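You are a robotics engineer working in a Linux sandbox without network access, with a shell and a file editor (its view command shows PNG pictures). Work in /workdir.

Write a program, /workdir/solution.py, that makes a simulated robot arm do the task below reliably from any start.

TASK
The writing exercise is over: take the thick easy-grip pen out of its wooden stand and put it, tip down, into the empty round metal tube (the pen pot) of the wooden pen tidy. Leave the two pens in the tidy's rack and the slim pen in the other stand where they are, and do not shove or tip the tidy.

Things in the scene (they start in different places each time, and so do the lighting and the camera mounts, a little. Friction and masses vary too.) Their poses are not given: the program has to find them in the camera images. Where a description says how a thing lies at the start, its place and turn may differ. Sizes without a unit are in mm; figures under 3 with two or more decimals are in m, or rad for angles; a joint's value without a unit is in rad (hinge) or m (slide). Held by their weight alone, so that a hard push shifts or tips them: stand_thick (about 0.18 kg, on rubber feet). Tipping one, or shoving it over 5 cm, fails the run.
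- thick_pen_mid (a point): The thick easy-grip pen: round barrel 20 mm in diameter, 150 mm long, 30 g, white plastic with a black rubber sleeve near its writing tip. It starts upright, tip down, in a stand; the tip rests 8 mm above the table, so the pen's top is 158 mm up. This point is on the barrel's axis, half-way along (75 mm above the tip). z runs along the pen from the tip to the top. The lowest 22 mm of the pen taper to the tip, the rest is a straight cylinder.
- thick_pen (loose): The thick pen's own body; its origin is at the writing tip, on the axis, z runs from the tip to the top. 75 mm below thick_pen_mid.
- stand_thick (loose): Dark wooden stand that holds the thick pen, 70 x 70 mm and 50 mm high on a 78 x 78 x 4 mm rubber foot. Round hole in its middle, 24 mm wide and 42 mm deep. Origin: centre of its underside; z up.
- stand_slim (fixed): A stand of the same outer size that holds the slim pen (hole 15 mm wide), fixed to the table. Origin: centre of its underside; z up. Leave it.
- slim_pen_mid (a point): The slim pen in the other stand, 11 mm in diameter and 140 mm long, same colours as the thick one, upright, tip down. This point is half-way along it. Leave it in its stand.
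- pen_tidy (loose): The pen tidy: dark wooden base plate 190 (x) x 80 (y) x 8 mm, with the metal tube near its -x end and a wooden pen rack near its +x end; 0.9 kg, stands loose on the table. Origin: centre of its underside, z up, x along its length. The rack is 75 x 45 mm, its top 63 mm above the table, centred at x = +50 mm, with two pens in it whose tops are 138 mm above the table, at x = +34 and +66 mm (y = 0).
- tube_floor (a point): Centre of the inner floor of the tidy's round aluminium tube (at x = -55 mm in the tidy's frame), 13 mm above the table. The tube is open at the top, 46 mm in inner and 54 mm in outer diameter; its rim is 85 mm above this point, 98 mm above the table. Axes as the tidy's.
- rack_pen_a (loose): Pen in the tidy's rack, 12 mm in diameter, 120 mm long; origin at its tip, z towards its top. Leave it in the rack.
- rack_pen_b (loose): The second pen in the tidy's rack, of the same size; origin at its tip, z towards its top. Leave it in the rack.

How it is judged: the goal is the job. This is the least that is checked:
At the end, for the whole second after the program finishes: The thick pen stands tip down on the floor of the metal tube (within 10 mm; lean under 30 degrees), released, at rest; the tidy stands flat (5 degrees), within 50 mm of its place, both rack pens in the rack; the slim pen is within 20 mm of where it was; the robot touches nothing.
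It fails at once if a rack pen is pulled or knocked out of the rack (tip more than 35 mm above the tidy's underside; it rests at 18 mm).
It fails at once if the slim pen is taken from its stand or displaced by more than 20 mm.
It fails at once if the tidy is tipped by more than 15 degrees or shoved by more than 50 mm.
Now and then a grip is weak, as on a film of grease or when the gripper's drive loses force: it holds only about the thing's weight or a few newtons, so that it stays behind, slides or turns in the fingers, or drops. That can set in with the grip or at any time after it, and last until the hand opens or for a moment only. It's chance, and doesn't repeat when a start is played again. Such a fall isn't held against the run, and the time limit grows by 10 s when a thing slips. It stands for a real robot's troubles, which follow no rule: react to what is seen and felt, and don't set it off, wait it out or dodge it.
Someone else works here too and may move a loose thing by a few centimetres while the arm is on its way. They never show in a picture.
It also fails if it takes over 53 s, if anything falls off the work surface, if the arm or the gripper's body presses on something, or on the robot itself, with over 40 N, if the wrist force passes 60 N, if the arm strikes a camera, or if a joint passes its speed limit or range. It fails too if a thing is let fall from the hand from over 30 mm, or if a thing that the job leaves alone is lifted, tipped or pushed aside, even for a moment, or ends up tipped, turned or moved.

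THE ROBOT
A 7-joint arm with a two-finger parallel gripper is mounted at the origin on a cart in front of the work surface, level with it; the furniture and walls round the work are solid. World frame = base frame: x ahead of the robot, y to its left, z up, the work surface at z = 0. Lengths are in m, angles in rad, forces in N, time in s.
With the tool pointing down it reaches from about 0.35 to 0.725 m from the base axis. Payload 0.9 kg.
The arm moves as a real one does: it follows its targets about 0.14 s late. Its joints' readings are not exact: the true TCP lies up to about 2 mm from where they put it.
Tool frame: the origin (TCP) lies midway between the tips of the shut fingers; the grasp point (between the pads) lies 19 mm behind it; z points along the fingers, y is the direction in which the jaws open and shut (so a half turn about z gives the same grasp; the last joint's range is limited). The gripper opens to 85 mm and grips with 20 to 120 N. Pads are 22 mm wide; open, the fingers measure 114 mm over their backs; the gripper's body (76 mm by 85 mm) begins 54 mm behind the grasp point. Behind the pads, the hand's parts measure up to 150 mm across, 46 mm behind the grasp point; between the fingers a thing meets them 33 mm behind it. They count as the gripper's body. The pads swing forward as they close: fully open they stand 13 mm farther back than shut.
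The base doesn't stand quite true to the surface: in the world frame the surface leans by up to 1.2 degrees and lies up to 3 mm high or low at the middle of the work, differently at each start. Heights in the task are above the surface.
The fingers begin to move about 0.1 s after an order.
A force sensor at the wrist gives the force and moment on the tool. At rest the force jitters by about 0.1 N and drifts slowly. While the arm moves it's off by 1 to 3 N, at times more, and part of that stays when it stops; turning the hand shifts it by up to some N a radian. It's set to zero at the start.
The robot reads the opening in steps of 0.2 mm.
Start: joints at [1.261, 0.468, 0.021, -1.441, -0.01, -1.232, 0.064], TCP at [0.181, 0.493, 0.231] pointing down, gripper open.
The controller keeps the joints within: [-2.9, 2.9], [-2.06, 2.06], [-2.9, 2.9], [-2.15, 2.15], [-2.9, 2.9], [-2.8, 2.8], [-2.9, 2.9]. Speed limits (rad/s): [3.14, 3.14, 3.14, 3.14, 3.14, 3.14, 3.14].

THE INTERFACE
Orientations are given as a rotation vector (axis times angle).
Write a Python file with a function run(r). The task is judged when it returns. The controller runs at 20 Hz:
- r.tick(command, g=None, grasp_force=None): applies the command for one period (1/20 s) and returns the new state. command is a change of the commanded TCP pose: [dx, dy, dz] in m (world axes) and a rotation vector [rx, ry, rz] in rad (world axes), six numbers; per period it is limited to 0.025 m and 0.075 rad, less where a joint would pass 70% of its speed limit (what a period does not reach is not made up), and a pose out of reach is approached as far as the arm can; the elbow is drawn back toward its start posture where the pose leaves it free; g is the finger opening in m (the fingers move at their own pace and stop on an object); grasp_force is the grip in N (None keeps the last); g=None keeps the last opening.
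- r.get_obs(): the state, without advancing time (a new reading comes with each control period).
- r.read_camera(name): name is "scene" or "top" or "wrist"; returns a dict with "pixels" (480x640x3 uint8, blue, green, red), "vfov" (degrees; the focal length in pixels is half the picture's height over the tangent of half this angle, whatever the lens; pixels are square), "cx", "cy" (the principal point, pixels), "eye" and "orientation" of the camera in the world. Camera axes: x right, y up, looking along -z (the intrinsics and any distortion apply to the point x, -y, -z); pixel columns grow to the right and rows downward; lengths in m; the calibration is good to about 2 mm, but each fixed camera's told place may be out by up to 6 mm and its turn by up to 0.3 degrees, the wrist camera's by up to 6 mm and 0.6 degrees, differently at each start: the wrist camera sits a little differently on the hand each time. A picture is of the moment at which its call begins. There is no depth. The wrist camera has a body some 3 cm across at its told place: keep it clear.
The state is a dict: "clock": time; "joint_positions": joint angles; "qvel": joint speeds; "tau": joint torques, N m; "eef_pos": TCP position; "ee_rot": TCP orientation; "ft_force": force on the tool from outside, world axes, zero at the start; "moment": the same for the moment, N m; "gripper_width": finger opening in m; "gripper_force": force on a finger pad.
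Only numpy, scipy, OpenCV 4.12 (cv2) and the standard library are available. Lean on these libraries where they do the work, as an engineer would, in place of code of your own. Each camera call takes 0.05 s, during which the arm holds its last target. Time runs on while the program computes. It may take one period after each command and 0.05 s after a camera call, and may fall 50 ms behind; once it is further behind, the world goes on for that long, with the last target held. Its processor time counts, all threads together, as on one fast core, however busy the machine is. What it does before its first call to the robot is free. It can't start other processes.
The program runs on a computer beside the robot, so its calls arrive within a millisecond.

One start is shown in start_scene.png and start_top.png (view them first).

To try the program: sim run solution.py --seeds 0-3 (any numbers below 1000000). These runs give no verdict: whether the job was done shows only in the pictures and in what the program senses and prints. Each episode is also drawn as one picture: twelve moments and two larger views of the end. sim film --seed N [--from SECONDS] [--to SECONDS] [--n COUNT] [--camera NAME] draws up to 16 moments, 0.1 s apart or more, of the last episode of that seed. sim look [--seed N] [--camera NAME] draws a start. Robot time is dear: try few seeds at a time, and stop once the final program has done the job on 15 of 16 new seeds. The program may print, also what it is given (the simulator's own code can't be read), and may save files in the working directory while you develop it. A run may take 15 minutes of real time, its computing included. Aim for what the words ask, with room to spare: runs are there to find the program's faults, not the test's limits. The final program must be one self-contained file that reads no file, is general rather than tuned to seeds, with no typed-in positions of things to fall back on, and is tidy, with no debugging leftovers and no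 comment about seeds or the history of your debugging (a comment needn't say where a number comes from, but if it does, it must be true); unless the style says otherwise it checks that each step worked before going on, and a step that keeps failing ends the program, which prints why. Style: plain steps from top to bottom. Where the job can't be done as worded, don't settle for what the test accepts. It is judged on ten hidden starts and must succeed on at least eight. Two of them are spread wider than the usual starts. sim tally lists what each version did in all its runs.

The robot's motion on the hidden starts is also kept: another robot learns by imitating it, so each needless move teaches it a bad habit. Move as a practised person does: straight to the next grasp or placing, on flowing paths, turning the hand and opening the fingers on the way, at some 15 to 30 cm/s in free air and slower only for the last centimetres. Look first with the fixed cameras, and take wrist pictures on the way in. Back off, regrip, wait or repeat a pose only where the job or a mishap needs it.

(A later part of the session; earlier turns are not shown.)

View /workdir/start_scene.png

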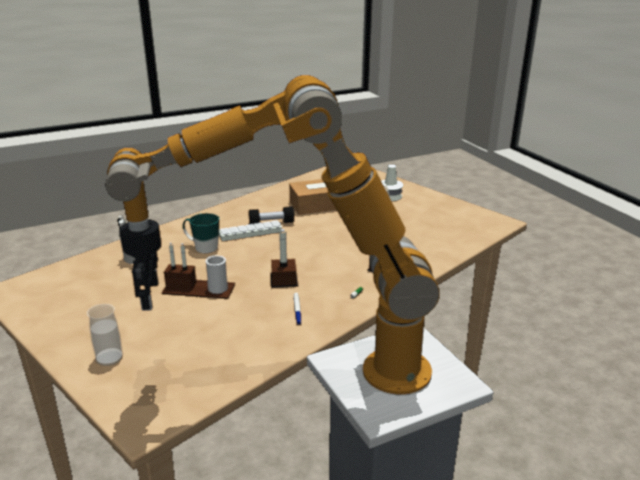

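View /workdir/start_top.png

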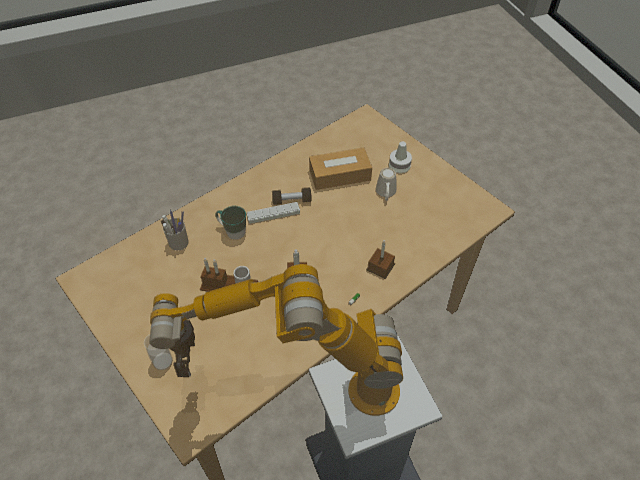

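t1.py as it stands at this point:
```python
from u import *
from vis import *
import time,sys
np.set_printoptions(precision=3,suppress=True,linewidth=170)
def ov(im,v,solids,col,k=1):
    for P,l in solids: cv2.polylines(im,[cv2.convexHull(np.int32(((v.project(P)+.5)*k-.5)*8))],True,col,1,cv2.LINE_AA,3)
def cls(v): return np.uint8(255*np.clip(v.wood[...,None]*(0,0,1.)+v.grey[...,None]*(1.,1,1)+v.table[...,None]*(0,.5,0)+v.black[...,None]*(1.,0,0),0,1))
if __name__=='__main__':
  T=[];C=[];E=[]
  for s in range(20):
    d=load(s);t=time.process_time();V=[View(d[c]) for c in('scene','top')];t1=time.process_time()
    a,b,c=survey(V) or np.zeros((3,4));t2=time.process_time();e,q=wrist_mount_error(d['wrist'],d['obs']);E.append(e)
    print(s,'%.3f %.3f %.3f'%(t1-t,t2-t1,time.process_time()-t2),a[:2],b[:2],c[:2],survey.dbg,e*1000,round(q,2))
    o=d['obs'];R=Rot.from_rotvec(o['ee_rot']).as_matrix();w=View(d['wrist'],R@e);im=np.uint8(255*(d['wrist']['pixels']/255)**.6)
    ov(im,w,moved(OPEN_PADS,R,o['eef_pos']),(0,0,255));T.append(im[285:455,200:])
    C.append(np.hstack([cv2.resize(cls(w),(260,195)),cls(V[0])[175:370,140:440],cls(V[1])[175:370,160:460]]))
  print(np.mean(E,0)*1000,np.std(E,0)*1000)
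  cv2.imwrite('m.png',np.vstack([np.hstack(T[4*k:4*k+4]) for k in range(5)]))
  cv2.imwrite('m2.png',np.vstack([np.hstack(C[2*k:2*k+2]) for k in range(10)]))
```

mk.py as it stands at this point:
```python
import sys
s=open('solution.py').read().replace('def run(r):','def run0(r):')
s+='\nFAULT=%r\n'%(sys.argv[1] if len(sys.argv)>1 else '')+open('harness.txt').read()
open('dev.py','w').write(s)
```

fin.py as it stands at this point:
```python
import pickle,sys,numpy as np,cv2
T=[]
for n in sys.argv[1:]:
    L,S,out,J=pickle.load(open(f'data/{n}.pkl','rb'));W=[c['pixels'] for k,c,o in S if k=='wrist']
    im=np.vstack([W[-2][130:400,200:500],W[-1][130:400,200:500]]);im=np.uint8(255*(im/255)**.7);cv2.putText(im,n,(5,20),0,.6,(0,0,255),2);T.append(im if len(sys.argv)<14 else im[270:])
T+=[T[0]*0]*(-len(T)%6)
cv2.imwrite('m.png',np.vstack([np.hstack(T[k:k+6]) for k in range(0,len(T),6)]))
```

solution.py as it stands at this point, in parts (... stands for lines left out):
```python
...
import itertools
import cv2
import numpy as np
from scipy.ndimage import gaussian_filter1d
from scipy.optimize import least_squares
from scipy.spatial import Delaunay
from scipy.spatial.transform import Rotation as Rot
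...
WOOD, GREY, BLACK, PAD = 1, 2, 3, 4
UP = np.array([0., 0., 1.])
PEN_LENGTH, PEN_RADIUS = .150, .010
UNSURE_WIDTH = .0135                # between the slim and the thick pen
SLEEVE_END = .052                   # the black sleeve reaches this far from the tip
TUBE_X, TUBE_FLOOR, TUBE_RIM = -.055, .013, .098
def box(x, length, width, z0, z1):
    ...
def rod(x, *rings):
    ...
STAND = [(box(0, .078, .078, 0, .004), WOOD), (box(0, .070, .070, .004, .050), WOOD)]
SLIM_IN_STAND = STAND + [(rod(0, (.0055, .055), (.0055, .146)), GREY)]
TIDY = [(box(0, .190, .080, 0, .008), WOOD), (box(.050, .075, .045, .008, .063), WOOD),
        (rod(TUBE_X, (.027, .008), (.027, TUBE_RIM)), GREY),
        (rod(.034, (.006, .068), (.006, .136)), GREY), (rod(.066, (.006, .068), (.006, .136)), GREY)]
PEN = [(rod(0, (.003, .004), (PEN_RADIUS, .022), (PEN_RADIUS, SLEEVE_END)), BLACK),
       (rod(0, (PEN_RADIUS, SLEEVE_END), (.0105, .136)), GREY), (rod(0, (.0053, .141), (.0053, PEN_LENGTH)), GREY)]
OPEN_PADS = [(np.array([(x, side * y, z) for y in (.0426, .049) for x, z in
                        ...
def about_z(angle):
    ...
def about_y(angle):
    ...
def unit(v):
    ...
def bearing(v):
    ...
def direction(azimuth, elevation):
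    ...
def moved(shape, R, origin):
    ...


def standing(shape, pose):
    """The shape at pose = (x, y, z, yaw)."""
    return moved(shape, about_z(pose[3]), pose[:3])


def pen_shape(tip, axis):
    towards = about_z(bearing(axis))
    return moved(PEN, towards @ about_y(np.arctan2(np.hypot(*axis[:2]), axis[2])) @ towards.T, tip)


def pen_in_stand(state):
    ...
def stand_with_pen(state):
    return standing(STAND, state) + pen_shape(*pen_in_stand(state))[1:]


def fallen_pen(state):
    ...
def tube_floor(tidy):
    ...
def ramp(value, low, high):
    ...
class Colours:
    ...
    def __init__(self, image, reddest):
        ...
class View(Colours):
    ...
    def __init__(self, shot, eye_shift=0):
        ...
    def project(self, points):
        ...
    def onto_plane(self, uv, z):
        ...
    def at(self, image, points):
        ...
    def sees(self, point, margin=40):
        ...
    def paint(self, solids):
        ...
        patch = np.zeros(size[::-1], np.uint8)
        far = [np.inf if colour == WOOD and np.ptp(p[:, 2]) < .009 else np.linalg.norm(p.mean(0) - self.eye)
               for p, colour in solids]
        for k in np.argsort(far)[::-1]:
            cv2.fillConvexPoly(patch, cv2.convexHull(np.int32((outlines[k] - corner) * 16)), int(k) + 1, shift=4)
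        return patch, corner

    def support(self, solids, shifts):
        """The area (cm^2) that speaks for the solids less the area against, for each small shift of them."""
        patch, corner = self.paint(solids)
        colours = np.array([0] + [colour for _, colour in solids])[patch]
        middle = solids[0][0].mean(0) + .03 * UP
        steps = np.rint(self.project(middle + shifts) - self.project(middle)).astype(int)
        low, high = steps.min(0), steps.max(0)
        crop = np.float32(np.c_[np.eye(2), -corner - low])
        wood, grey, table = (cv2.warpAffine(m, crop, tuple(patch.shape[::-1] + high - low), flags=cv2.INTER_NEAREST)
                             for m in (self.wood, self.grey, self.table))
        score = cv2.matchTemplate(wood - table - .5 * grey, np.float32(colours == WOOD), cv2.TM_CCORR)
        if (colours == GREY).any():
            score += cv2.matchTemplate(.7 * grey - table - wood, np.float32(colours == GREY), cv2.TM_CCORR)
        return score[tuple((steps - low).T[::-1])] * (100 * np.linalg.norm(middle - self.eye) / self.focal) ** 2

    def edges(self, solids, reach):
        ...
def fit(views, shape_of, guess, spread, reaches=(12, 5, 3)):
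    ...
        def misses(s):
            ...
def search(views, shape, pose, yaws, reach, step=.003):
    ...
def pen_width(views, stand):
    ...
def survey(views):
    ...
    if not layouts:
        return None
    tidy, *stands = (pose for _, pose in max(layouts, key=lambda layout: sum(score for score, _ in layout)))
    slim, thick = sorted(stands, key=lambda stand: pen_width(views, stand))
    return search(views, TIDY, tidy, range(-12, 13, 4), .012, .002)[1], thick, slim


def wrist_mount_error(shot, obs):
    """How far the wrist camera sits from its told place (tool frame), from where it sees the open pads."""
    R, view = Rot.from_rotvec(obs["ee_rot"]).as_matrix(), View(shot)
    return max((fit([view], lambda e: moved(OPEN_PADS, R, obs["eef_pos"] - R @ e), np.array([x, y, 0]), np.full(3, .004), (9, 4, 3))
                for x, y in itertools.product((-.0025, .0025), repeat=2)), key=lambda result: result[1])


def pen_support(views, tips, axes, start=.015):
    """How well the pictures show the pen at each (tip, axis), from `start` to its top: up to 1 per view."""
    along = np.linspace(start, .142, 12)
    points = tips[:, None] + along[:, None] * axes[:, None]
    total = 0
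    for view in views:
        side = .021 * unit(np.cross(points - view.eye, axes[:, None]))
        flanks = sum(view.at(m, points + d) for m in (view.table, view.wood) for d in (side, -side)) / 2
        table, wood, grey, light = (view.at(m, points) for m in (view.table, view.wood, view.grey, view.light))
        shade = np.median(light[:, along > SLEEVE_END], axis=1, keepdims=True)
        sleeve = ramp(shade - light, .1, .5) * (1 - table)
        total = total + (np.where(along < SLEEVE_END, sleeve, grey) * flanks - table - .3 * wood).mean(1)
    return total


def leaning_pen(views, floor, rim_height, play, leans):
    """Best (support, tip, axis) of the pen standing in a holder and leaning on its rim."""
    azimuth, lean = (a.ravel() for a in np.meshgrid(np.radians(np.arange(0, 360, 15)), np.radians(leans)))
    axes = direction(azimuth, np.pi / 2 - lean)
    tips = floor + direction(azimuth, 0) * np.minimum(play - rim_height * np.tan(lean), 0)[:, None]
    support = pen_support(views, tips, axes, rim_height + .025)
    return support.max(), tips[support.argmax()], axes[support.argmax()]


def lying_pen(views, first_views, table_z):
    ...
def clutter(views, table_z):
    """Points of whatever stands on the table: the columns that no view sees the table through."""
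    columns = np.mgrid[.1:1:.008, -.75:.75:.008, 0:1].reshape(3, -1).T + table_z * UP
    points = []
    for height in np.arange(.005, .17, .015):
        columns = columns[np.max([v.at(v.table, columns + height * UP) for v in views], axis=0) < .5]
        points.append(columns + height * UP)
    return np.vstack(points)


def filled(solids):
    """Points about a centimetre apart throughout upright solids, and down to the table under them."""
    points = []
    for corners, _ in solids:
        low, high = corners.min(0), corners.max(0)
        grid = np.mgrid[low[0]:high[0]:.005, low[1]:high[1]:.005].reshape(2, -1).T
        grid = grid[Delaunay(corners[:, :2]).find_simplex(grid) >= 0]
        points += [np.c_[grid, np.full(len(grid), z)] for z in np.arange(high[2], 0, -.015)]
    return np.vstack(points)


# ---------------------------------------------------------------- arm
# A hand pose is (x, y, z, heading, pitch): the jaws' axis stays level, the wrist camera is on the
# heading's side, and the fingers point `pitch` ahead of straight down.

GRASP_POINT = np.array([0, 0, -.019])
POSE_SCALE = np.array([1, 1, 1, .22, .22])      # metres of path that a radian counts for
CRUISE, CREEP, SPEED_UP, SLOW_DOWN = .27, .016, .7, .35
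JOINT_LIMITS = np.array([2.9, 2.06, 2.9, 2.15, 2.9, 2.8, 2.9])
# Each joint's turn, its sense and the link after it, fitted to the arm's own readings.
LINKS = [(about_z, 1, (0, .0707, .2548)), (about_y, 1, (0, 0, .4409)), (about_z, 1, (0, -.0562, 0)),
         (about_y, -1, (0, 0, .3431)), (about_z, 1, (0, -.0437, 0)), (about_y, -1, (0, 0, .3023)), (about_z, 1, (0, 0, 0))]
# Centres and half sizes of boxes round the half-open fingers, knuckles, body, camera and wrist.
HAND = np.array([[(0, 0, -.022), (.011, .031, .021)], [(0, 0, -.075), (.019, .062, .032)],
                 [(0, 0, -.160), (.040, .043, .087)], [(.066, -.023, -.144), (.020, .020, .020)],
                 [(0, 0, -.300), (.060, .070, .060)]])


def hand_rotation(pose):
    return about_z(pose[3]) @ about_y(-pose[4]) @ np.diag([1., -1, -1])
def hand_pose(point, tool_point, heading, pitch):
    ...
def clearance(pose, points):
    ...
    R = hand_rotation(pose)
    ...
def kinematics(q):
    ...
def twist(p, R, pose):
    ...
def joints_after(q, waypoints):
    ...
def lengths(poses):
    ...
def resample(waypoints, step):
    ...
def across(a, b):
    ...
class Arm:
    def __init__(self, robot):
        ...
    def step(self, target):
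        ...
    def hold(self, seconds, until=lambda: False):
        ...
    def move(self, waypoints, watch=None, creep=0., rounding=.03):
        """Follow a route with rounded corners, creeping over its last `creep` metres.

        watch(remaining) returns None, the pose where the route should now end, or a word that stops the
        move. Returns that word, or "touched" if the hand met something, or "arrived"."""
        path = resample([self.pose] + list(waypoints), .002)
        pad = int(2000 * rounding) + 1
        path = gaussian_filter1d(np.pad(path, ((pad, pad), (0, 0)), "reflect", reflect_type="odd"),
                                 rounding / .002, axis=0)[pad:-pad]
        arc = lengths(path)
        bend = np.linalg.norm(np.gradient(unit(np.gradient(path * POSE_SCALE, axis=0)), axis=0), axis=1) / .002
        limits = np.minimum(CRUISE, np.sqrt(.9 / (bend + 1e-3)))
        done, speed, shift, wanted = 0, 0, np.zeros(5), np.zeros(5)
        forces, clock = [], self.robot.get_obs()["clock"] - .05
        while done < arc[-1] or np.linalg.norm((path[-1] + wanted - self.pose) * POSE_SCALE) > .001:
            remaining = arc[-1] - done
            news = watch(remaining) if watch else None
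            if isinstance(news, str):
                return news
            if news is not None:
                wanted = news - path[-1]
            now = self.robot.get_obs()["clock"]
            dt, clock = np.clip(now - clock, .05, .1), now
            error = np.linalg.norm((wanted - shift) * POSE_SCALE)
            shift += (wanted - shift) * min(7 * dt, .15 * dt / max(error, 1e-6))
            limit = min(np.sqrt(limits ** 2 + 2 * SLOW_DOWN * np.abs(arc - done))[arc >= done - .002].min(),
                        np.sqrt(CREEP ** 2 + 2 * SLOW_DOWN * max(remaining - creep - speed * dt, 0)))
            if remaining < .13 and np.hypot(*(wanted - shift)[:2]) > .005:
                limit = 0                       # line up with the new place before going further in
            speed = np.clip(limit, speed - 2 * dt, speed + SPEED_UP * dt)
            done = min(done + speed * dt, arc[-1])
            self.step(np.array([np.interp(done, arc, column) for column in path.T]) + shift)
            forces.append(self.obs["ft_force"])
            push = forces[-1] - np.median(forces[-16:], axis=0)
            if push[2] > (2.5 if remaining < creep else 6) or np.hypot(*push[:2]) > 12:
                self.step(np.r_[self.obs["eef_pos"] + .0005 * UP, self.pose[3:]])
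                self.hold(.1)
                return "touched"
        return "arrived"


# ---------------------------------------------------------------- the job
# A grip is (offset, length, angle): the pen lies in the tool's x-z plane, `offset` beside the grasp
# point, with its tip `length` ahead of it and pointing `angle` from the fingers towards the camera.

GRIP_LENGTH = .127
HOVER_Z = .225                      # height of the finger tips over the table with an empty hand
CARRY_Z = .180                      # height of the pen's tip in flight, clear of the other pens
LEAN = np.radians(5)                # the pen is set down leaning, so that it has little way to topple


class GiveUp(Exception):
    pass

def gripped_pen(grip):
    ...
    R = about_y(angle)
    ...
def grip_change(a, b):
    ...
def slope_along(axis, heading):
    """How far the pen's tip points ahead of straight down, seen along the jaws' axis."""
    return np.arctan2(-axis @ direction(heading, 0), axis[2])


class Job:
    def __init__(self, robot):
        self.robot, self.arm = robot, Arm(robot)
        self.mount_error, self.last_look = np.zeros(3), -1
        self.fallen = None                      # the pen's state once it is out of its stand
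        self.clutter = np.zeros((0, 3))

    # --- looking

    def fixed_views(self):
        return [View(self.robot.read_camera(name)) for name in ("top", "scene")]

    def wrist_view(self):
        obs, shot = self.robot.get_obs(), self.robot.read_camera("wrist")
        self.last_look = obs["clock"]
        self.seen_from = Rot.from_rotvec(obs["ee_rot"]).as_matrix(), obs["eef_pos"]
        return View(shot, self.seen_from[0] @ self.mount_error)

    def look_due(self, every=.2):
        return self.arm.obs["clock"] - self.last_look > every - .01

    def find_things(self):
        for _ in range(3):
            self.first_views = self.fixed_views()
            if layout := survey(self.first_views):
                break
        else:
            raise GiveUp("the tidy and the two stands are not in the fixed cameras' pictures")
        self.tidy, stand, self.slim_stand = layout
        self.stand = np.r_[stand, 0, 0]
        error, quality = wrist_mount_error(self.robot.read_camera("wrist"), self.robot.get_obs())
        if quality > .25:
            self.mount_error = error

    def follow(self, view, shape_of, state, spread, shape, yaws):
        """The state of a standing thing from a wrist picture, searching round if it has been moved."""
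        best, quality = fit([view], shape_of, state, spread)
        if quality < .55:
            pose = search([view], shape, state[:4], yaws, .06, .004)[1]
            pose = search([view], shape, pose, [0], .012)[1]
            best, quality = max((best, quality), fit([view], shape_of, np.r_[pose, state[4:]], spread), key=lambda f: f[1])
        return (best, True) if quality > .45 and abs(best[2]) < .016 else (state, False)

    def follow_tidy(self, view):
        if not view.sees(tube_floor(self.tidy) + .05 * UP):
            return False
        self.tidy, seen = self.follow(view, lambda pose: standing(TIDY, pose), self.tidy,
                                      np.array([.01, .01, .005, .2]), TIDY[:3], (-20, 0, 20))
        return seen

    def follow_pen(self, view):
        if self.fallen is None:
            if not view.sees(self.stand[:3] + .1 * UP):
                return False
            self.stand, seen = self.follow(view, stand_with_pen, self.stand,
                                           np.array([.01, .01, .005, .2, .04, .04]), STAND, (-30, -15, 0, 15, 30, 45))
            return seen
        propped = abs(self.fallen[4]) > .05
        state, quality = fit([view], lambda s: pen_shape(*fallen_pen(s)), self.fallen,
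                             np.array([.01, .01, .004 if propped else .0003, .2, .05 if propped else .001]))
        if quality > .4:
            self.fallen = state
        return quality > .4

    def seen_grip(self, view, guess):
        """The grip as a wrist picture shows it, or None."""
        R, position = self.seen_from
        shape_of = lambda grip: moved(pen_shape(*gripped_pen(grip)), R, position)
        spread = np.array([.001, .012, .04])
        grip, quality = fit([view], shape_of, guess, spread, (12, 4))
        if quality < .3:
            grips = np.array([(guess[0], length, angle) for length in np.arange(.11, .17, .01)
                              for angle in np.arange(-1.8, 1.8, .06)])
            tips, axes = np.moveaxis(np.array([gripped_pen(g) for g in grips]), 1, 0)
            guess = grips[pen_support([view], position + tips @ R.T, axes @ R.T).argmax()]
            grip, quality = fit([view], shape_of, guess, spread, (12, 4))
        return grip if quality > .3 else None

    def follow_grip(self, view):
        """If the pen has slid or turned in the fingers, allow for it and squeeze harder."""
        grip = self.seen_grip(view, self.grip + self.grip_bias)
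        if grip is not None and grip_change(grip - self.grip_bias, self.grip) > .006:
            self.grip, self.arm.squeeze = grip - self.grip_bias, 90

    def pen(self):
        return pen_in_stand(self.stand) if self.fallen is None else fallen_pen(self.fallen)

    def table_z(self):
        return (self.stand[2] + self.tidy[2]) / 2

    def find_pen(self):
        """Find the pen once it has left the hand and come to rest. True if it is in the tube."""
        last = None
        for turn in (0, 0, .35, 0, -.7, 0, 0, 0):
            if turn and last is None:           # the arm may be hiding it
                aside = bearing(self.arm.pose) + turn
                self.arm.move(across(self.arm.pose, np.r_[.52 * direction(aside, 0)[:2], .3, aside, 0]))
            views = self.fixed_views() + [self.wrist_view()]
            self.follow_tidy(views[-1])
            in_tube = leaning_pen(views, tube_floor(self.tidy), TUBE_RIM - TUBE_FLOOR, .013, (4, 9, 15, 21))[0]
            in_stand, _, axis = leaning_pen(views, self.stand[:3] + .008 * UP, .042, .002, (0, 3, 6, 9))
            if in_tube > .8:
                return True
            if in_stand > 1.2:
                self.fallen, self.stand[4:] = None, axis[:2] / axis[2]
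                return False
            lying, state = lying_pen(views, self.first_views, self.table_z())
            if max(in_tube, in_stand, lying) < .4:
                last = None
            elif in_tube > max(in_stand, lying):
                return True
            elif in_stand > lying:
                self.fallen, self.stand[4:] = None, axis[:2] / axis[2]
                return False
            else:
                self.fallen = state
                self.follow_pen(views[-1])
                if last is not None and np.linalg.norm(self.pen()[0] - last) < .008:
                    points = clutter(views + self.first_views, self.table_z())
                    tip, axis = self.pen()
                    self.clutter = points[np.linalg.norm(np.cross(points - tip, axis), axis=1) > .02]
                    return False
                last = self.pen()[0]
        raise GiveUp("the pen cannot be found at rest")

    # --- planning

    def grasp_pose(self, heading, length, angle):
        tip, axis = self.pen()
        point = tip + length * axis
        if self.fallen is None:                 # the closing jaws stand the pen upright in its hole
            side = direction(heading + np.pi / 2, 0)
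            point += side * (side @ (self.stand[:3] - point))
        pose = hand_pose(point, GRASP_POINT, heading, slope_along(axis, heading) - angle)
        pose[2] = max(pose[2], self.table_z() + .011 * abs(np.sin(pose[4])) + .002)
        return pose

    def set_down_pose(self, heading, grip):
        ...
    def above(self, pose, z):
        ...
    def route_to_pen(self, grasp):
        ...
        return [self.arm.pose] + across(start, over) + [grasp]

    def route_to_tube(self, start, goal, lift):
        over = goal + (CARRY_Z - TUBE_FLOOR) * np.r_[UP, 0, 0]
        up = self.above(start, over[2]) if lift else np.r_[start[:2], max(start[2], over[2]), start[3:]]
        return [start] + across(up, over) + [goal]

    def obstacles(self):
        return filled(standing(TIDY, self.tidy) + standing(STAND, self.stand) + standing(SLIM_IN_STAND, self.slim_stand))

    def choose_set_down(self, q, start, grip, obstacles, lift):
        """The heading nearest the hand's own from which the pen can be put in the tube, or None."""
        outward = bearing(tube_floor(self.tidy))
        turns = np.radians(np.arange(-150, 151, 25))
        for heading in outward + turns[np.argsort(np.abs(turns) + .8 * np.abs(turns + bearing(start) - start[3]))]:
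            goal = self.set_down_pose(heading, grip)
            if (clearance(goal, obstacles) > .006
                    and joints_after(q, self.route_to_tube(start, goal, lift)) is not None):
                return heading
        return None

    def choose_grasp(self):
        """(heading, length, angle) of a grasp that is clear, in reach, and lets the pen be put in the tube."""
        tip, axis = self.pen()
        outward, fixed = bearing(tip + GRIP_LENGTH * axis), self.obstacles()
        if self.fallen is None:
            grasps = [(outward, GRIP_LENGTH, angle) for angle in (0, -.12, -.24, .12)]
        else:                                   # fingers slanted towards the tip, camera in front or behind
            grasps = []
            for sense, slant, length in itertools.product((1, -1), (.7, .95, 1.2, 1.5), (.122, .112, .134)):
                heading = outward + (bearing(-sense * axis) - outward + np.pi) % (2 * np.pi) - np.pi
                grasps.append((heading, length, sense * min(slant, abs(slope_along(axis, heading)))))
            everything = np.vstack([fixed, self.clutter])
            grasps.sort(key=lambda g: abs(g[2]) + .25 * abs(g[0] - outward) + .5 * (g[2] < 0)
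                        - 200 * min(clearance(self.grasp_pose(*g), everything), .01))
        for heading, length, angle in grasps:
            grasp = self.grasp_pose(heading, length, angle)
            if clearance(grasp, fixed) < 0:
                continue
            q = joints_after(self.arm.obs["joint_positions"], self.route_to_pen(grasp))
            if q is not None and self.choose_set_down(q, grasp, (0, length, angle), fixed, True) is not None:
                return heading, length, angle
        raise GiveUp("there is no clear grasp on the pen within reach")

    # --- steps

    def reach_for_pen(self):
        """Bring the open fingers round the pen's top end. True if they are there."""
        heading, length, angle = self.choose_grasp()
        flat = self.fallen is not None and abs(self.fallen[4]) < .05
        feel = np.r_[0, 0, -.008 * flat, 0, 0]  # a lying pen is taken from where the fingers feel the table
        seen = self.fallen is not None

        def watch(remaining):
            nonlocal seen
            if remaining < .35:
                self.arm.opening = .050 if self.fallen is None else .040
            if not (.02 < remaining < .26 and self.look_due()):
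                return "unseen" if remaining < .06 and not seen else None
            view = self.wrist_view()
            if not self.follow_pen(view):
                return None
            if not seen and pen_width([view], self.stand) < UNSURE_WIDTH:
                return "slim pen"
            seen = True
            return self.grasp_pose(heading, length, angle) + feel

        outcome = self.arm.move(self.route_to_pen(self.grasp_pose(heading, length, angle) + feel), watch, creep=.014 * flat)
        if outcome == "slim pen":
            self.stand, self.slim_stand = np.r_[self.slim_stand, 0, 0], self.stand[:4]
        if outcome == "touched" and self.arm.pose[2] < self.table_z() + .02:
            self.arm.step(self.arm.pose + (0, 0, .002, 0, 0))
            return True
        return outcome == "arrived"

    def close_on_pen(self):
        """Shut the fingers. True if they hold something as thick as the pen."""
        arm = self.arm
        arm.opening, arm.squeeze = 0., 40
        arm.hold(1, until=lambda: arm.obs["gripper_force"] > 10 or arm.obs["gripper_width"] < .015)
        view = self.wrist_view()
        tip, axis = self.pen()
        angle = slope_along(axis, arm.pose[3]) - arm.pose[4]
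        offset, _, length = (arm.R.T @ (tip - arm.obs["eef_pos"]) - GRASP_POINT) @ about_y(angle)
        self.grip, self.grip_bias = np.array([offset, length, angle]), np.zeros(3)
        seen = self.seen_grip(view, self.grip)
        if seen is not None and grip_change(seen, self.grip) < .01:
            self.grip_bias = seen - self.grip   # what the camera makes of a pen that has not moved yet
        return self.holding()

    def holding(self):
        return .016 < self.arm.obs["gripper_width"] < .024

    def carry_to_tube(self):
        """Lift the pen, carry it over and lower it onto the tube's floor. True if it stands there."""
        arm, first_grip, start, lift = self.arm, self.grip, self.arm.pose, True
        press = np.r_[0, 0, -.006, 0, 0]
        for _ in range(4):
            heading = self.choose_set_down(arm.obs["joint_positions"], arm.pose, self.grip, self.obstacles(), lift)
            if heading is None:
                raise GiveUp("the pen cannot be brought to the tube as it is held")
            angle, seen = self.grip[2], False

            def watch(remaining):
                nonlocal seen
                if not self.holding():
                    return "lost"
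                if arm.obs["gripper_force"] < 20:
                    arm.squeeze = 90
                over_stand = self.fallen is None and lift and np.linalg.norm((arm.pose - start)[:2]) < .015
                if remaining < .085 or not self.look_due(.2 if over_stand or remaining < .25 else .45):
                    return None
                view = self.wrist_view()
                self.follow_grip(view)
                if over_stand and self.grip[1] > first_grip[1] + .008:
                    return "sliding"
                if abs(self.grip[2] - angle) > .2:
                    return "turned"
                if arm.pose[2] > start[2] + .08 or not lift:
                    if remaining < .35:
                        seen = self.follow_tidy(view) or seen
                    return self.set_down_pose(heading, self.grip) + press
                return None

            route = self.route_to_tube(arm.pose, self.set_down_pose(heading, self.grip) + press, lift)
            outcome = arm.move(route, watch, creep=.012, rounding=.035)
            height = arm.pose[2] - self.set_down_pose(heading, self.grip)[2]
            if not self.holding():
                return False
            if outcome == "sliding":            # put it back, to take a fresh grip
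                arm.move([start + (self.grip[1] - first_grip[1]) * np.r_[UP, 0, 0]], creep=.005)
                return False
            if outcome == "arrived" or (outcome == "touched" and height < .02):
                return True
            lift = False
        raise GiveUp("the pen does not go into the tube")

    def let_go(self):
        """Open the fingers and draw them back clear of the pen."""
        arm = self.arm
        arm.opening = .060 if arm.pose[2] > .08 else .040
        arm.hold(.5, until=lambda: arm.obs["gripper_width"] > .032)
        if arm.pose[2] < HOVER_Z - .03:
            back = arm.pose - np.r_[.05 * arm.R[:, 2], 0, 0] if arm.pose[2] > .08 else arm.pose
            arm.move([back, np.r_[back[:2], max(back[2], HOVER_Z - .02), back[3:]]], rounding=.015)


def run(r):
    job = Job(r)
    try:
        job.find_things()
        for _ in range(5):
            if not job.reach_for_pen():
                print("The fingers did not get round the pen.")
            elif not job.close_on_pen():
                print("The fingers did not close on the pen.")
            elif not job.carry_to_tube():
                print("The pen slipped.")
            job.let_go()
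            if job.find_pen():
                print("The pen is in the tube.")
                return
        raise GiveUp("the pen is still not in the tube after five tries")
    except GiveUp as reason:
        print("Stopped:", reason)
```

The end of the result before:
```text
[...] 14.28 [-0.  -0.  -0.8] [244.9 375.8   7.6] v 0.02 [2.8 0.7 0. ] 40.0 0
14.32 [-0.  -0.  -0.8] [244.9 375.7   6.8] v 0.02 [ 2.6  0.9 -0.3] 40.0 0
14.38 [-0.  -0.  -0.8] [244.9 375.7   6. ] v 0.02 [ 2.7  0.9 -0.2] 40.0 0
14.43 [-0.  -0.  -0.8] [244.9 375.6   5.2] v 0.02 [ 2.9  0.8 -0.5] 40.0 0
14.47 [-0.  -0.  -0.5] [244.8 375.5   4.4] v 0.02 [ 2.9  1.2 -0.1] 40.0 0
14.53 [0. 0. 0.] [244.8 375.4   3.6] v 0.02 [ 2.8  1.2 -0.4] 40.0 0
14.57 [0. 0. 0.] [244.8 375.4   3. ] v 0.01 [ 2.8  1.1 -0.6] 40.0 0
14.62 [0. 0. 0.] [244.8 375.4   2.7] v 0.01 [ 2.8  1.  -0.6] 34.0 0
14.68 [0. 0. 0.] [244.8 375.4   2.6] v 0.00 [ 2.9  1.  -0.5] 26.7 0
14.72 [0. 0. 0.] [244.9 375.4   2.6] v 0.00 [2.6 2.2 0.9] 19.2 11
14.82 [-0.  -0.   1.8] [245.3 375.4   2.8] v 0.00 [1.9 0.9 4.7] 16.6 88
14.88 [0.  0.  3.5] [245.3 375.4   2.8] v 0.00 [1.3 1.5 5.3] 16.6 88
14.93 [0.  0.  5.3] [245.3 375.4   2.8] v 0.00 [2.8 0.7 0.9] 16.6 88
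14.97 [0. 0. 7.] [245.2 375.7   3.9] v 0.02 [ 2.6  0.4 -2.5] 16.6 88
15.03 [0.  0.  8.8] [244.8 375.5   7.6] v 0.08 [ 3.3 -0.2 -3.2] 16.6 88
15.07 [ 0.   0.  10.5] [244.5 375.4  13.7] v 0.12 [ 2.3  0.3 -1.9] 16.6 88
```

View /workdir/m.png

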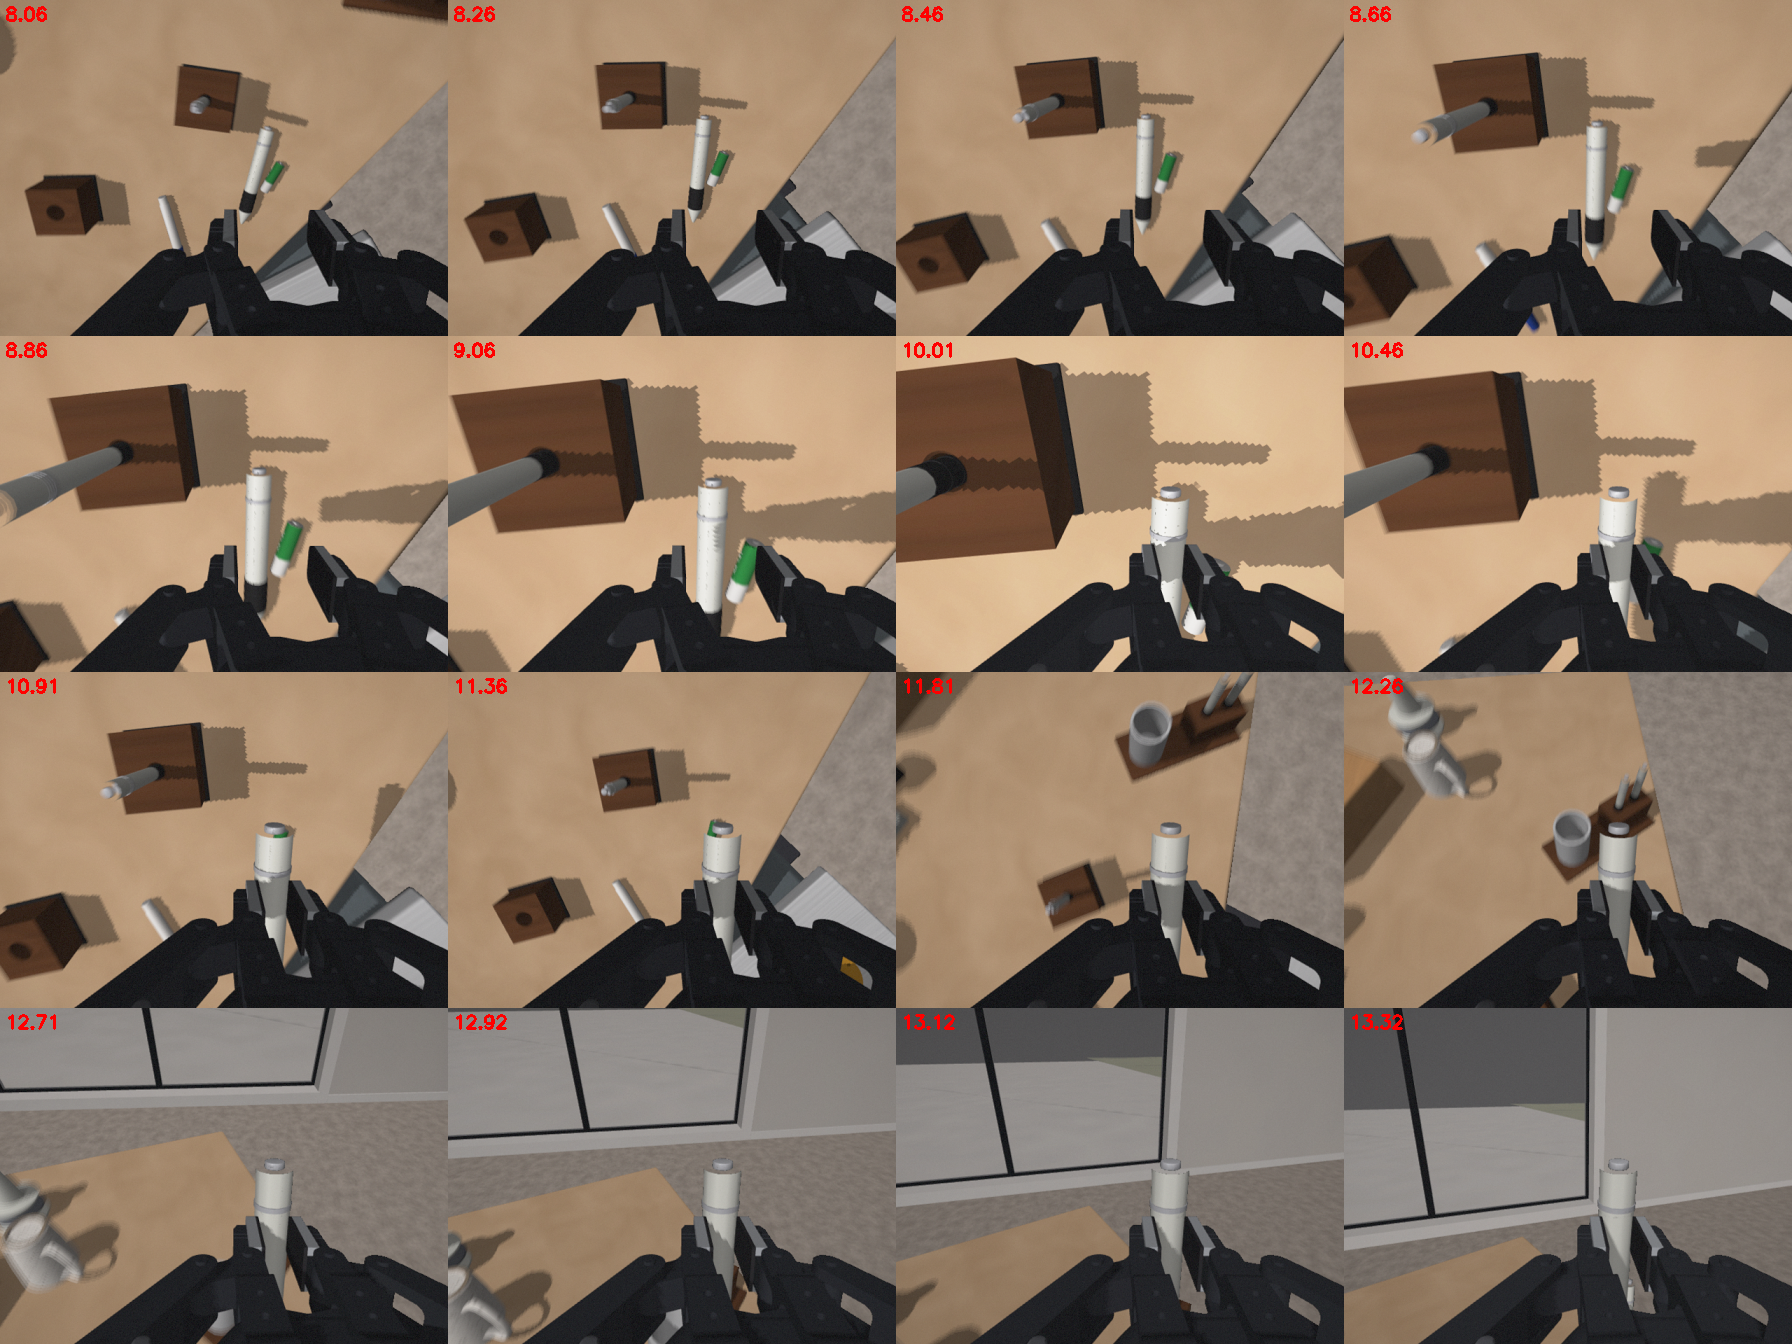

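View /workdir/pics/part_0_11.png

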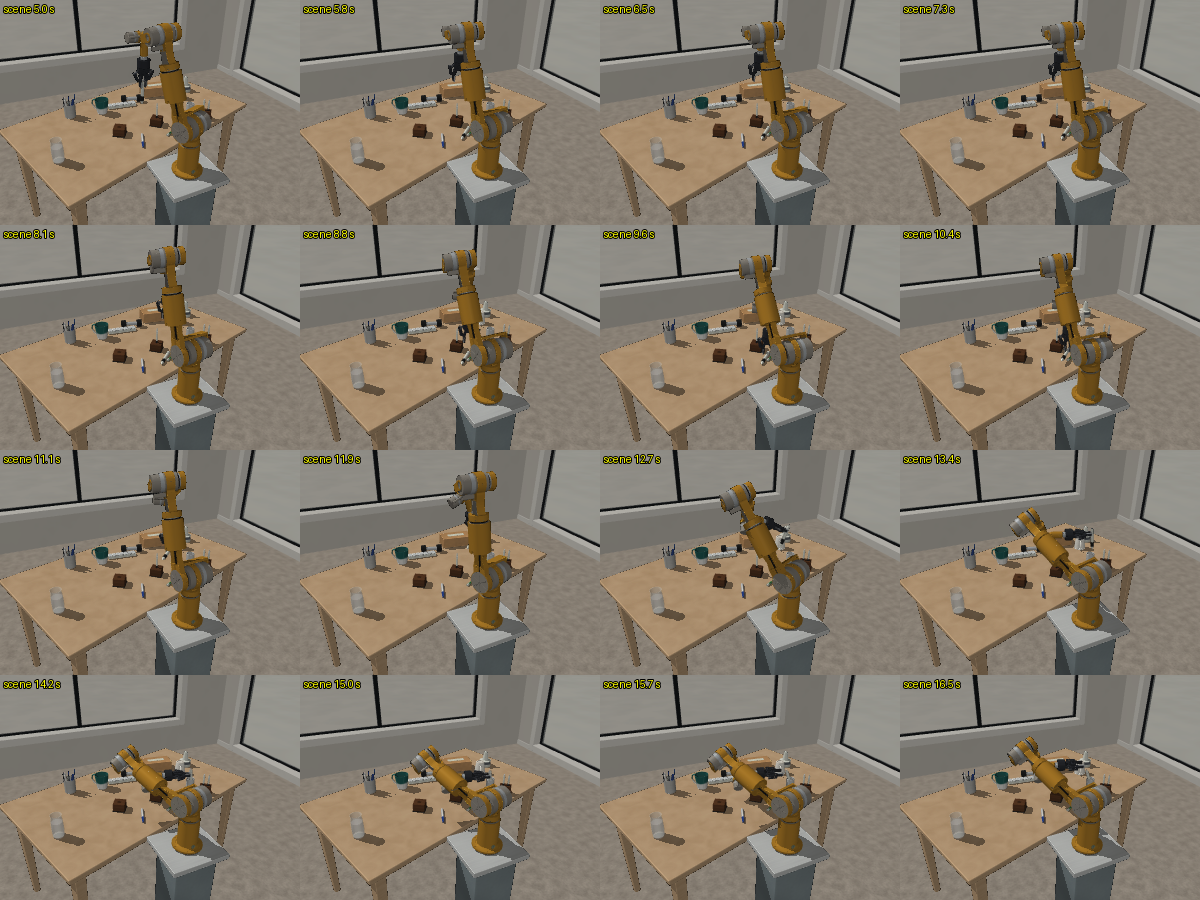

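```bash
cd /workdir; python3 - <<'E'
s=open('solution.py').read()
def rep(a,b,n=1):
    global s
    assert s.count(a)>=1,a
    s=s.replace(a,b)
def between(a,b,new):
    global s
    i=s.index(a);j=s.index(b,i) if b else len(s);s=s[:i]+new+s[j:]
between("PEN = [","OPEN_PADS",'''BARREL = [(rod(0, (PEN_RADIUS, SLEEVE_END), (.0105, .136)), GREY), (rod(0, (.0053, .141), (.0053, PEN_LENGTH)), GREY)]
PEN = [(rod(0, (.002, 0), (.009, .022)), GREY), (rod(0, (PEN_RADIUS, .022), (PEN_RADIUS, SLEEVE_END)), BLACK)] + BARREL
''')
rep("def pen_shape(tip, axis):","def pen_shape(tip, axis, parts=PEN):")
rep("return moved(PEN, towards","return moved(parts, towards")
rep("pen_shape(*pen_in_stand(state))[1:]","pen_shape(*pen_in_stand(state), BARREL)")
rep("    def support(self",'''    def clear_of(self, solids):
        """An image that is 0 on and just round the solids, and 1 elsewhere."""
        image = np.ones((480, 640), np.uint8)
        for points, _ in solids:
            cv2.fillConvexPoly(image, cv2.convexHull(np.int32(np.clip(self.project(points), -200, 840))), 0)
        return cv2.erode(image, np.ones((5, 5)))

    def support(self''')
rep('''def pen_support(views, tips, axes, start=.015):
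    """How well the pictures show the pen at each (tip, axis), from `start` to its top: up to 1 per view."""''','''def pen_support(views, tips, axes, start=.027, others=()):
    """How well the pictures show the pen at each (tip, axis), from `start` to its top: up to 1 per view.

    Nothing counts for it where the `others`, solids of its own colour, are seen."""''')
rep("""        total = total + (np.where(along < SLEEVE_END, sleeve, grey) * flanks - table""","""        if others:
            flanks = flanks * view.at(view.clear_of(others), points)
        total = total + (np.where(along < SLEEVE_END, sleeve, grey) * flanks - table""")
rep("def leaning_pen(views, floor, rim_height, play, leans):","def leaning_pen(views, floor, rim_height, play, leans, others):")
rep('"""Best (support, tip, axis) of the pen standing','"""Best (support, axis) of the pen standing')
rep("""axes, rim_height + .025)
    return support.max(), tips[support.argmax()], axes""","""axes, rim_height + .025, others)
    return support.max(), axes""")
between("    columns = np.mgrid[.1:1","def filled",'''    columns = np.mgrid[.1:1:.005, -.75:.75:.005, 0:1].reshape(3, -1).T + table_z * UP
    bare = [cv2.erode(view.table, np.ones((5, 5))) for view in views]
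    points = []
    for height in np.arange(.005, .17, .015):
        columns = columns[np.max([v.at(image, columns + height * UP) for v, image in zip(views, bare)], axis=0) < .5]
        points.append(columns + height * UP)
    return np.vstack(points)


''')
rep("[(0, 0, -.022), (.011, .031, .021)]","[(0, 0, -.022), (.011, .026, .021)]")
rep("""            if remaining < .13 and np.hypot""","""            if remaining < .10:
                limit = min(limit, NEAR_SPEED)
            if remaining < .13 and np.hypot""")
rep("CRUISE, CREEP, SPEED_UP, SLOW_DOWN = .27, .016, .7, .35","CRUISE, NEAR_SPEED, CREEP = .27, .17, .016      # m/s\nSPEED_UP, SLOW_DOWN = .7, .35                   # m/s^2")
rep("np.array([.01, .01, .004 if propped else .0003, .2, .05 if propped else .001]))","np.array([.01, .01, .004 if propped else .001, .2, .05 if propped else .001]))")
rep("        propped = abs(self.fallen[4]) > .05\n","        propped = not self.lies_flat()\n")
between("    def table_z(self)","    # --- planning",'''    def lies_flat(self):
        return self.fallen is not None and abs(self.fallen[4]) < .05

    def table_z(self):
        return (self.stand[2] + self.tidy[2]) / 2

    def recheck_tidy(self):
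        """Look with the fixed cameras whether the tidy has been moved."""
        views = self.fixed_views()
        here = search(views, TIDY, self.tidy, [0], .009)[0]
        score, pose = search(views, TIDY, self.tidy, range(-24, 25, 6), .06)
        if score > here + 15:
            self.tidy = pose

    def find_pen(self, over_tube):
        """Find the pen once it has left the hand and come to rest. True if it is in the tube."""
        turns, last, deadline = [0, 0, .35, -.7], None, self.arm.obs["clock"] + 15
        while self.robot.get_obs()["clock"] < deadline:
            views = self.fixed_views() + [self.wrist_view()]
            others = [solid for solid in self.standing_things() if solid[1] == GREY]
            in_tube = leaning_pen(views, tube_floor(self.tidy), TUBE_RIM - TUBE_FLOOR, .013, (4, 9, 15, 21), others)[0]
            if over_tube and in_tube > .5:
                return True
            in_stand, axis = leaning_pen(views, self.stand[:3] + .008 * UP, .042, .002, (0, 3, 6, 9), others)
            lying, state = lying_pen(views, self.first_views, self.table_z()) if in_stand < 1.2 else (0, None)
            if in_stand > max(lying, in_tube, .5):
                self.fallen, self.stand[4:] = None, axis[:2] / axis[2]
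                return False
            if lying > max(in_tube, .5):
                self.fallen = state
                if last is not None and np.linalg.norm(state[:3] - last) < .007:
                    self.follow_pen(views[-1])
                    points = clutter(views + self.first_views, self.table_z())
                    tip, axis = self.pen()
                    nearest = tip + np.clip((points - tip) @ axis, 0, PEN_LENGTH)[:, None] * axis
                    self.clutter = points[np.linalg.norm(points - nearest, axis=1) > .016]
                    return False
                last = state[:3]
            elif in_tube > .5:
                return True
            elif not turns:
                break
            elif turn := turns.pop(0):          # the arm may be hiding it
                aside = bearing(self.arm.pose) + turn
                self.arm.move(across(self.arm.pose, np.r_[.52 * direction(aside, 0)[:2], .3, aside, 0]))
        raise GiveUp("the pen cannot be found at rest")

''')
rep("""        pose[2] = max(pose[2], self.table_z() + .011""","""        table = self.fallen[2] - PEN_RADIUS if self.lies_flat() else self.table_z()
        pose[2] = max(pose[2], table + .011""")
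between("    def obstacles(self)","    def choose_set_down",'''    def standing_things(self):
        return standing(TIDY, self.tidy) + standing(STAND, self.stand) + standing(SLIM_IN_STAND, self.slim_stand)

''')
rep("def choose_set_down(self, q, start, grip, obstacles, lift):","def choose_set_down(self, q, start, grip, things, lift):")
rep("""        turns = np.radians(np.arange(-150""","""        obstacles = np.vstack([things, self.clutter[np.linalg.norm((self.clutter - self.tidy[:3])[:, :2], axis=1) > .14]])
        turns = np.radians(np.arange(-150""")
rep("outward, fixed = bearing(tip + GRIP_LENGTH * axis), self.obstacles()","outward, things = bearing(tip + GRIP_LENGTH * axis), filled(self.standing_things())")
rep("np.vstack([fixed, self.clutter])","np.vstack([things, self.clutter])")
rep("clearance(grasp, fixed)","clearance(grasp, things)");rep("angle), fixed, True)","angle), things, True)")
rep("(.122, .112, .134)","(.122, .110, .136)")
between("    def reach_for_pen","    def close_on_pen",'''    def reach_for_pen(self):
        """Bring the open fingers round the pen's top end. True if they are there."""
        heading, length, angle = self.choose_grasp()
        flat = self.lies_flat()
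        feel = np.r_[0, 0, -.010 * flat, 0, 0]  # a lying pen is taken from where the fingers feel the table
        seen = self.fallen is not None

        def watch(remaining):
            nonlocal seen
            if remaining < .35:
                self.arm.opening = .050 if self.fallen is None else .036
            if not (.02 < remaining < .24 and self.look_due()):
                return "unseen" if remaining < .07 and not seen else None
            view = self.wrist_view()
            if not self.follow_pen(view):
                return None
            if not seen and pen_width([view], self.stand) < UNSURE_WIDTH:
                return "slim pen"
            seen = True
            return self.grasp_pose(heading, length, angle) + feel

        route = self.route_to_pen(self.grasp_pose(heading, length, angle) + feel)
        outcome = self.arm.move(route, watch, creep=.014 * flat)
        if outcome == "slim pen":
            self.stand, self.slim_stand = np.r_[self.slim_stand, 0, 0], self.stand[:4]
        if outcome == "touched" and flat and self.arm.pose[2] < self.grasp_pose(heading, length, angle)[2] + .008:
            self.arm.step(self.arm.pose + np.r_[.002 * UP, 0, 0])
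            return True
        return outcome == "arrived"

''')
rep("""        view = self.wrist_view()
        tip, axis""","""        view = self.wrist_view()
        arm.obs = self.robot.get_obs()
        tip, axis""")
rep("        arm.obs = self.robot.get_obs()\n","")
rep("""        self.last_look = obs["clock"]
""","""        self.last_look, self.arm.obs = obs["clock"], self.robot.get_obs()
""")
rep("return .016 < self.arm","return .013 < self.arm")
between("    def carry_to_tube",None,'''    def carry_to_tube(self):
        """Lift the pen, carry it over and lower it onto the tube's floor. True if it stands there."""
        arm, first_grip, start, lift = self.arm, self.grip, self.arm.pose, True
        press = np.r_[0, 0, -.006, 0, 0]
        for _ in range(4):
            heading = self.choose_set_down(arm.obs["joint_positions"], arm.pose, self.grip,
                                           filled(self.standing_things()), lift)
            if heading is None:
                raise GiveUp("the pen cannot be brought to the tube as it is held")
            angle, seen = self.grip[2], False

            def watch(remaining):
                nonlocal seen
                if not self.holding():
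                    return "lost"
                if arm.obs["gripper_force"] < GRIP_FORCE / 2:
                    arm.squeeze = HARD_GRIP_FORCE
                if remaining < .14 and not seen:
                    self.recheck_tidy()
                    seen = True
                    return self.set_down_pose(heading, self.grip) + press
                over_stand = self.fallen is None and lift and np.linalg.norm((arm.pose - start)[:2]) < .015
                if remaining < .085 or abs(arm.pose[4]) > 1.1 or not self.look_due(.2 if over_stand or remaining < .25 else .45):
                    return None
                view = self.wrist_view()
                self.follow_grip(view)
                if self.grip[1] > PEN_LENGTH + .02:
                    return "lost"
                if over_stand and self.grip[1] > first_grip[1] + .008:
                    return "sliding"
                if abs(self.grip[2] - angle) > .2:
                    return "turned"
                if lift and arm.pose[2] < start[2] + .08:
                    return None
                if remaining < .3 or self.fallen is not None:
                    seen = self.follow_tidy(view) and remaining < .22 or seen
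                return self.set_down_pose(heading, self.grip) + press

            route = self.route_to_tube(arm.pose, self.set_down_pose(heading, self.grip) + press, lift)
            outcome = arm.move(route, watch, creep=.012, rounding=.035)
            if outcome == "sliding":
                self.put_back(start, first_grip)
            if outcome in ("lost", "sliding") or not self.holding():
                return False
            if outcome != "turned" and np.linalg.norm((arm.pose - self.set_down_pose(heading, self.grip))[:3]) < .02:
                return True
            lift = False
        raise GiveUp("the pen does not go into the tube")

    def put_back(self, start, first_grip):
        """Lower a pen that slides as it is lifted back into its stand, to take a fresh grip."""
        self.arm.hold(.25)
        self.follow_grip(self.wrist_view())
        down = start + np.r_[(self.grip[1] - first_grip[1] + .004) * UP, 0, 0]
        if self.holding() and self.arm.pose[2] > down[2] + .01:
            self.arm.move([np.r_[down[:2], self.arm.pose[2], down[3:]], down],
                          lambda remaining: None if self.holding() else "lost", creep=.01, rounding=.005)

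    def let_go(self):
        """Open the fingers and draw them back clear of the pen."""
        arm = self.arm
        on_table = arm.pose[2] < .08
        arm.opening = .036 if on_table else .060
        arm.hold(.5, until=lambda: arm.obs["gripper_width"] > .030)
        if arm.pose[2] < HOVER_Z - .03:
            back = arm.pose - np.r_[(0 if on_table else .05) * arm.R[:, 2], 0, 0]
            arm.move([back, np.r_[back[:2], max(back[2], HOVER_Z - .02), back[3:]]], rounding=.015)

    def over_tube(self):
        return np.linalg.norm((self.arm.pose[:3] - tube_floor(self.tidy))[:2]) < .05


def run(r):
    job = Job(r)
    try:
        job.find_things()
        for _ in range(5):
            if not job.reach_for_pen():
                print("The fingers did not get round the pen.")
                job.let_go()
                if job.fallen is None:
                    continue
            elif not job.close_on_pen():
                print("The fingers did not close on the pen.")
            elif not job.carry_to_tube():
                print("The pen slipped.")
            over_tube = job.over_tube()
            job.let_go()
            if job.find_pen(over_tube):
                print("The pen is in the tube.")
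                return
        raise GiveUp("the pen is still not in the tube after five tries")
    except GiveUp as reason:
        print("Stopped:", reason)
''')
rep("grip - self.grip_bias, 90","grip - self.grip_bias, HARD_GRIP_FORCE")
rep("= 0., 40","= 0., GRIP_FORCE")
rep("GRIP_LENGTH = .127\n","GRIP_LENGTH = .127\nGRIP_FORCE, HARD_GRIP_FORCE = 40, 90\n")
open('solution.py','w').write(s)
h=open('harness.txt').read().replace("(v[1]-a[1])*1e3,v[2])","v[1])").replace("'find_pen')","'find_pen','recheck_tidy','put_back')")
open('harness.txt','w').write(h)
E
cat > t7.py <<'E'
from t1 import *
def trip(S,J):
    for i in range(3,len(S)-2):
        if [x[0] for x in S[i:i+3]]==['top','scene','wrist']:
            yield S[i][2]['clock'],[View(S[i][1]),View(S[i+1][1]),View(S[i+2][1],Rot.from_rotvec(S[i+2][2]['ee_rot']).apply(J['mount_error']))]
for n in sys.argv[1:]:
    L,S,out,J=pickle.load(open(f'data/{n}.pkl','rb'));F=[View(S[0][1]),View(S[1][1])]
    oth=[x for x in standing(TIDY,J['tidy'])+standing(SLIM_IN_STAND,J['slim_stand']) if x[1]==GREY]
    for t,V in trip(S,J):
        f=lambda V:round(float(leaning_pen(V,tube_floor(J['tidy']),.085,.013,(4,9,15,21),oth)[0]),2)
        print(n,'%.1f'%t,'tube',f(V),[f([v]) for v in V],'first',f(F),'lying',*lying_pen(V,F,0))
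E
python3 t7.py a0 a1 b{2..9} c{10..13}
```

```text
a0 8.8 tube 1.43 [0.39, 0.68, 0.83] first 0.04 lying 1.0455736887190428 [0.574 0.334 0.02  6.004 0.14 ]
a1 10.8 tube 1.13 [0.12, 0.58, 0.75] first -0.56 lying 0.643120474948043 [0.436 0.34  0.064 5.445 0.873]
b2 8.0 tube 1.1 [0.0, 0.6, 0.83] first -0.71 lying 0.5495070588324157 [ 0.778  0.124  0.02   0.14  -0.14 ]
b3 10.9 tube 1.04 [0.0, 0.42, 0.83] first 0.29 lying 0.5158157348632812 [0.544 0.268 0.01  4.887 0.   ]
b4 8.2 tube 1.19 [0.05, 0.44, 0.75] first -0.28 lying 0.7289241029158775 [0.652 0.028 0.064 2.932 0.873]
b5 9.2 tube 0.84 [0.0, 0.6, 0.75] first -0.11 lying 0.8036170674697105 [ 0.442 -0.296  0.064  5.864  0.873]
b6 8.8 tube 0.83 [0.0, 0.0, 0.83] first 0.0 lying 0.6699213981628418 [ 0.286 -0.314  0.01   5.027  0.   ]
b7 10.2 tube 1.26 [0.03, 0.6, 0.75] first -0.9 lying 0.7820900155440513 [0.436 0.388 0.064 5.725 0.873]
b8 9.1 tube 1.21 [0.0, 0.66, 0.83] first 0.0 lying 0.6138317954275695 [ 0.49  -0.254  0.02   3.491  0.14 ]
b9 9.4 tube 0.99 [0.0, 0.24, 0.83] first -0.26 lying 0.6501728325420834 [0.754 0.106 0.034 2.094 0.349]
c10 6.8 tube -0.38 [0.0, -0.05, 0.0] first -0.07 lying 2.6357518207762327 [0.346 0.19  0.02  2.094 0.14 ]
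c11 5.7 tube -0.8 [0.0, -0.8, 0.0] first 0.0 lying 1.4402159452438354 [ 0.334 -0.062  0.01   5.445  0.   ]
c11 6.4 tube -0.8 [0.0, -0.8, 0.0] first 0.0 lying 1.6164844036102295 [ 0.34  -0.056  0.01   5.585  0.   ]
c11 16.2 tube 0.91 [0.34, 0.7, 0.16] first 0.0 lying 0.6321016323301879 [ 0.412 -0.404  0.02   5.864 -0.14 ]
c12 7.1 tube -0.69 [0.0, -0.56, 0.06] first -0.55 lying 2.688702918264636 [ 0.406  0.382  0.02   1.815 -0.14 ]
c12 7.7 tube -0.84 [0.0, -0.56, 0.06] first -0.55 lying 2.9583332538604736 [0.346 0.358 0.01  1.815 0.   ]
c12 8.3 tube -0.85 [0.0, -0.56, 0.03] first -0.55 lying 2.9106078147888184 [0.292 0.352 0.01  1.815 0.   ]
c12 8.9 tube -0.86 [0.0, -0.56, 0.03] first -0.55 lying 2.5833332538604736 [0.268 0.34  0.01  1.815 0.   ]
c12 9.5 tube -0.86 [0.0, -0.56, 0.03] first -0.55 lying 2.308711290359497 [0.256 0.34  0.01  1.815 0.   ]
c12 20.5 tube 1.5 [0.0, 0.51, 1.0] first -0.55 lying 0.8138046613668284 [0.466 0.322 0.05  2.653 0.611]
c13 6.7 tube -0.24 [0.0, 0.07, 0.0] first -0.07 lying 0.4434932768344879 [ 0.898 -0.032  0.01   3.63   0.   ]
```

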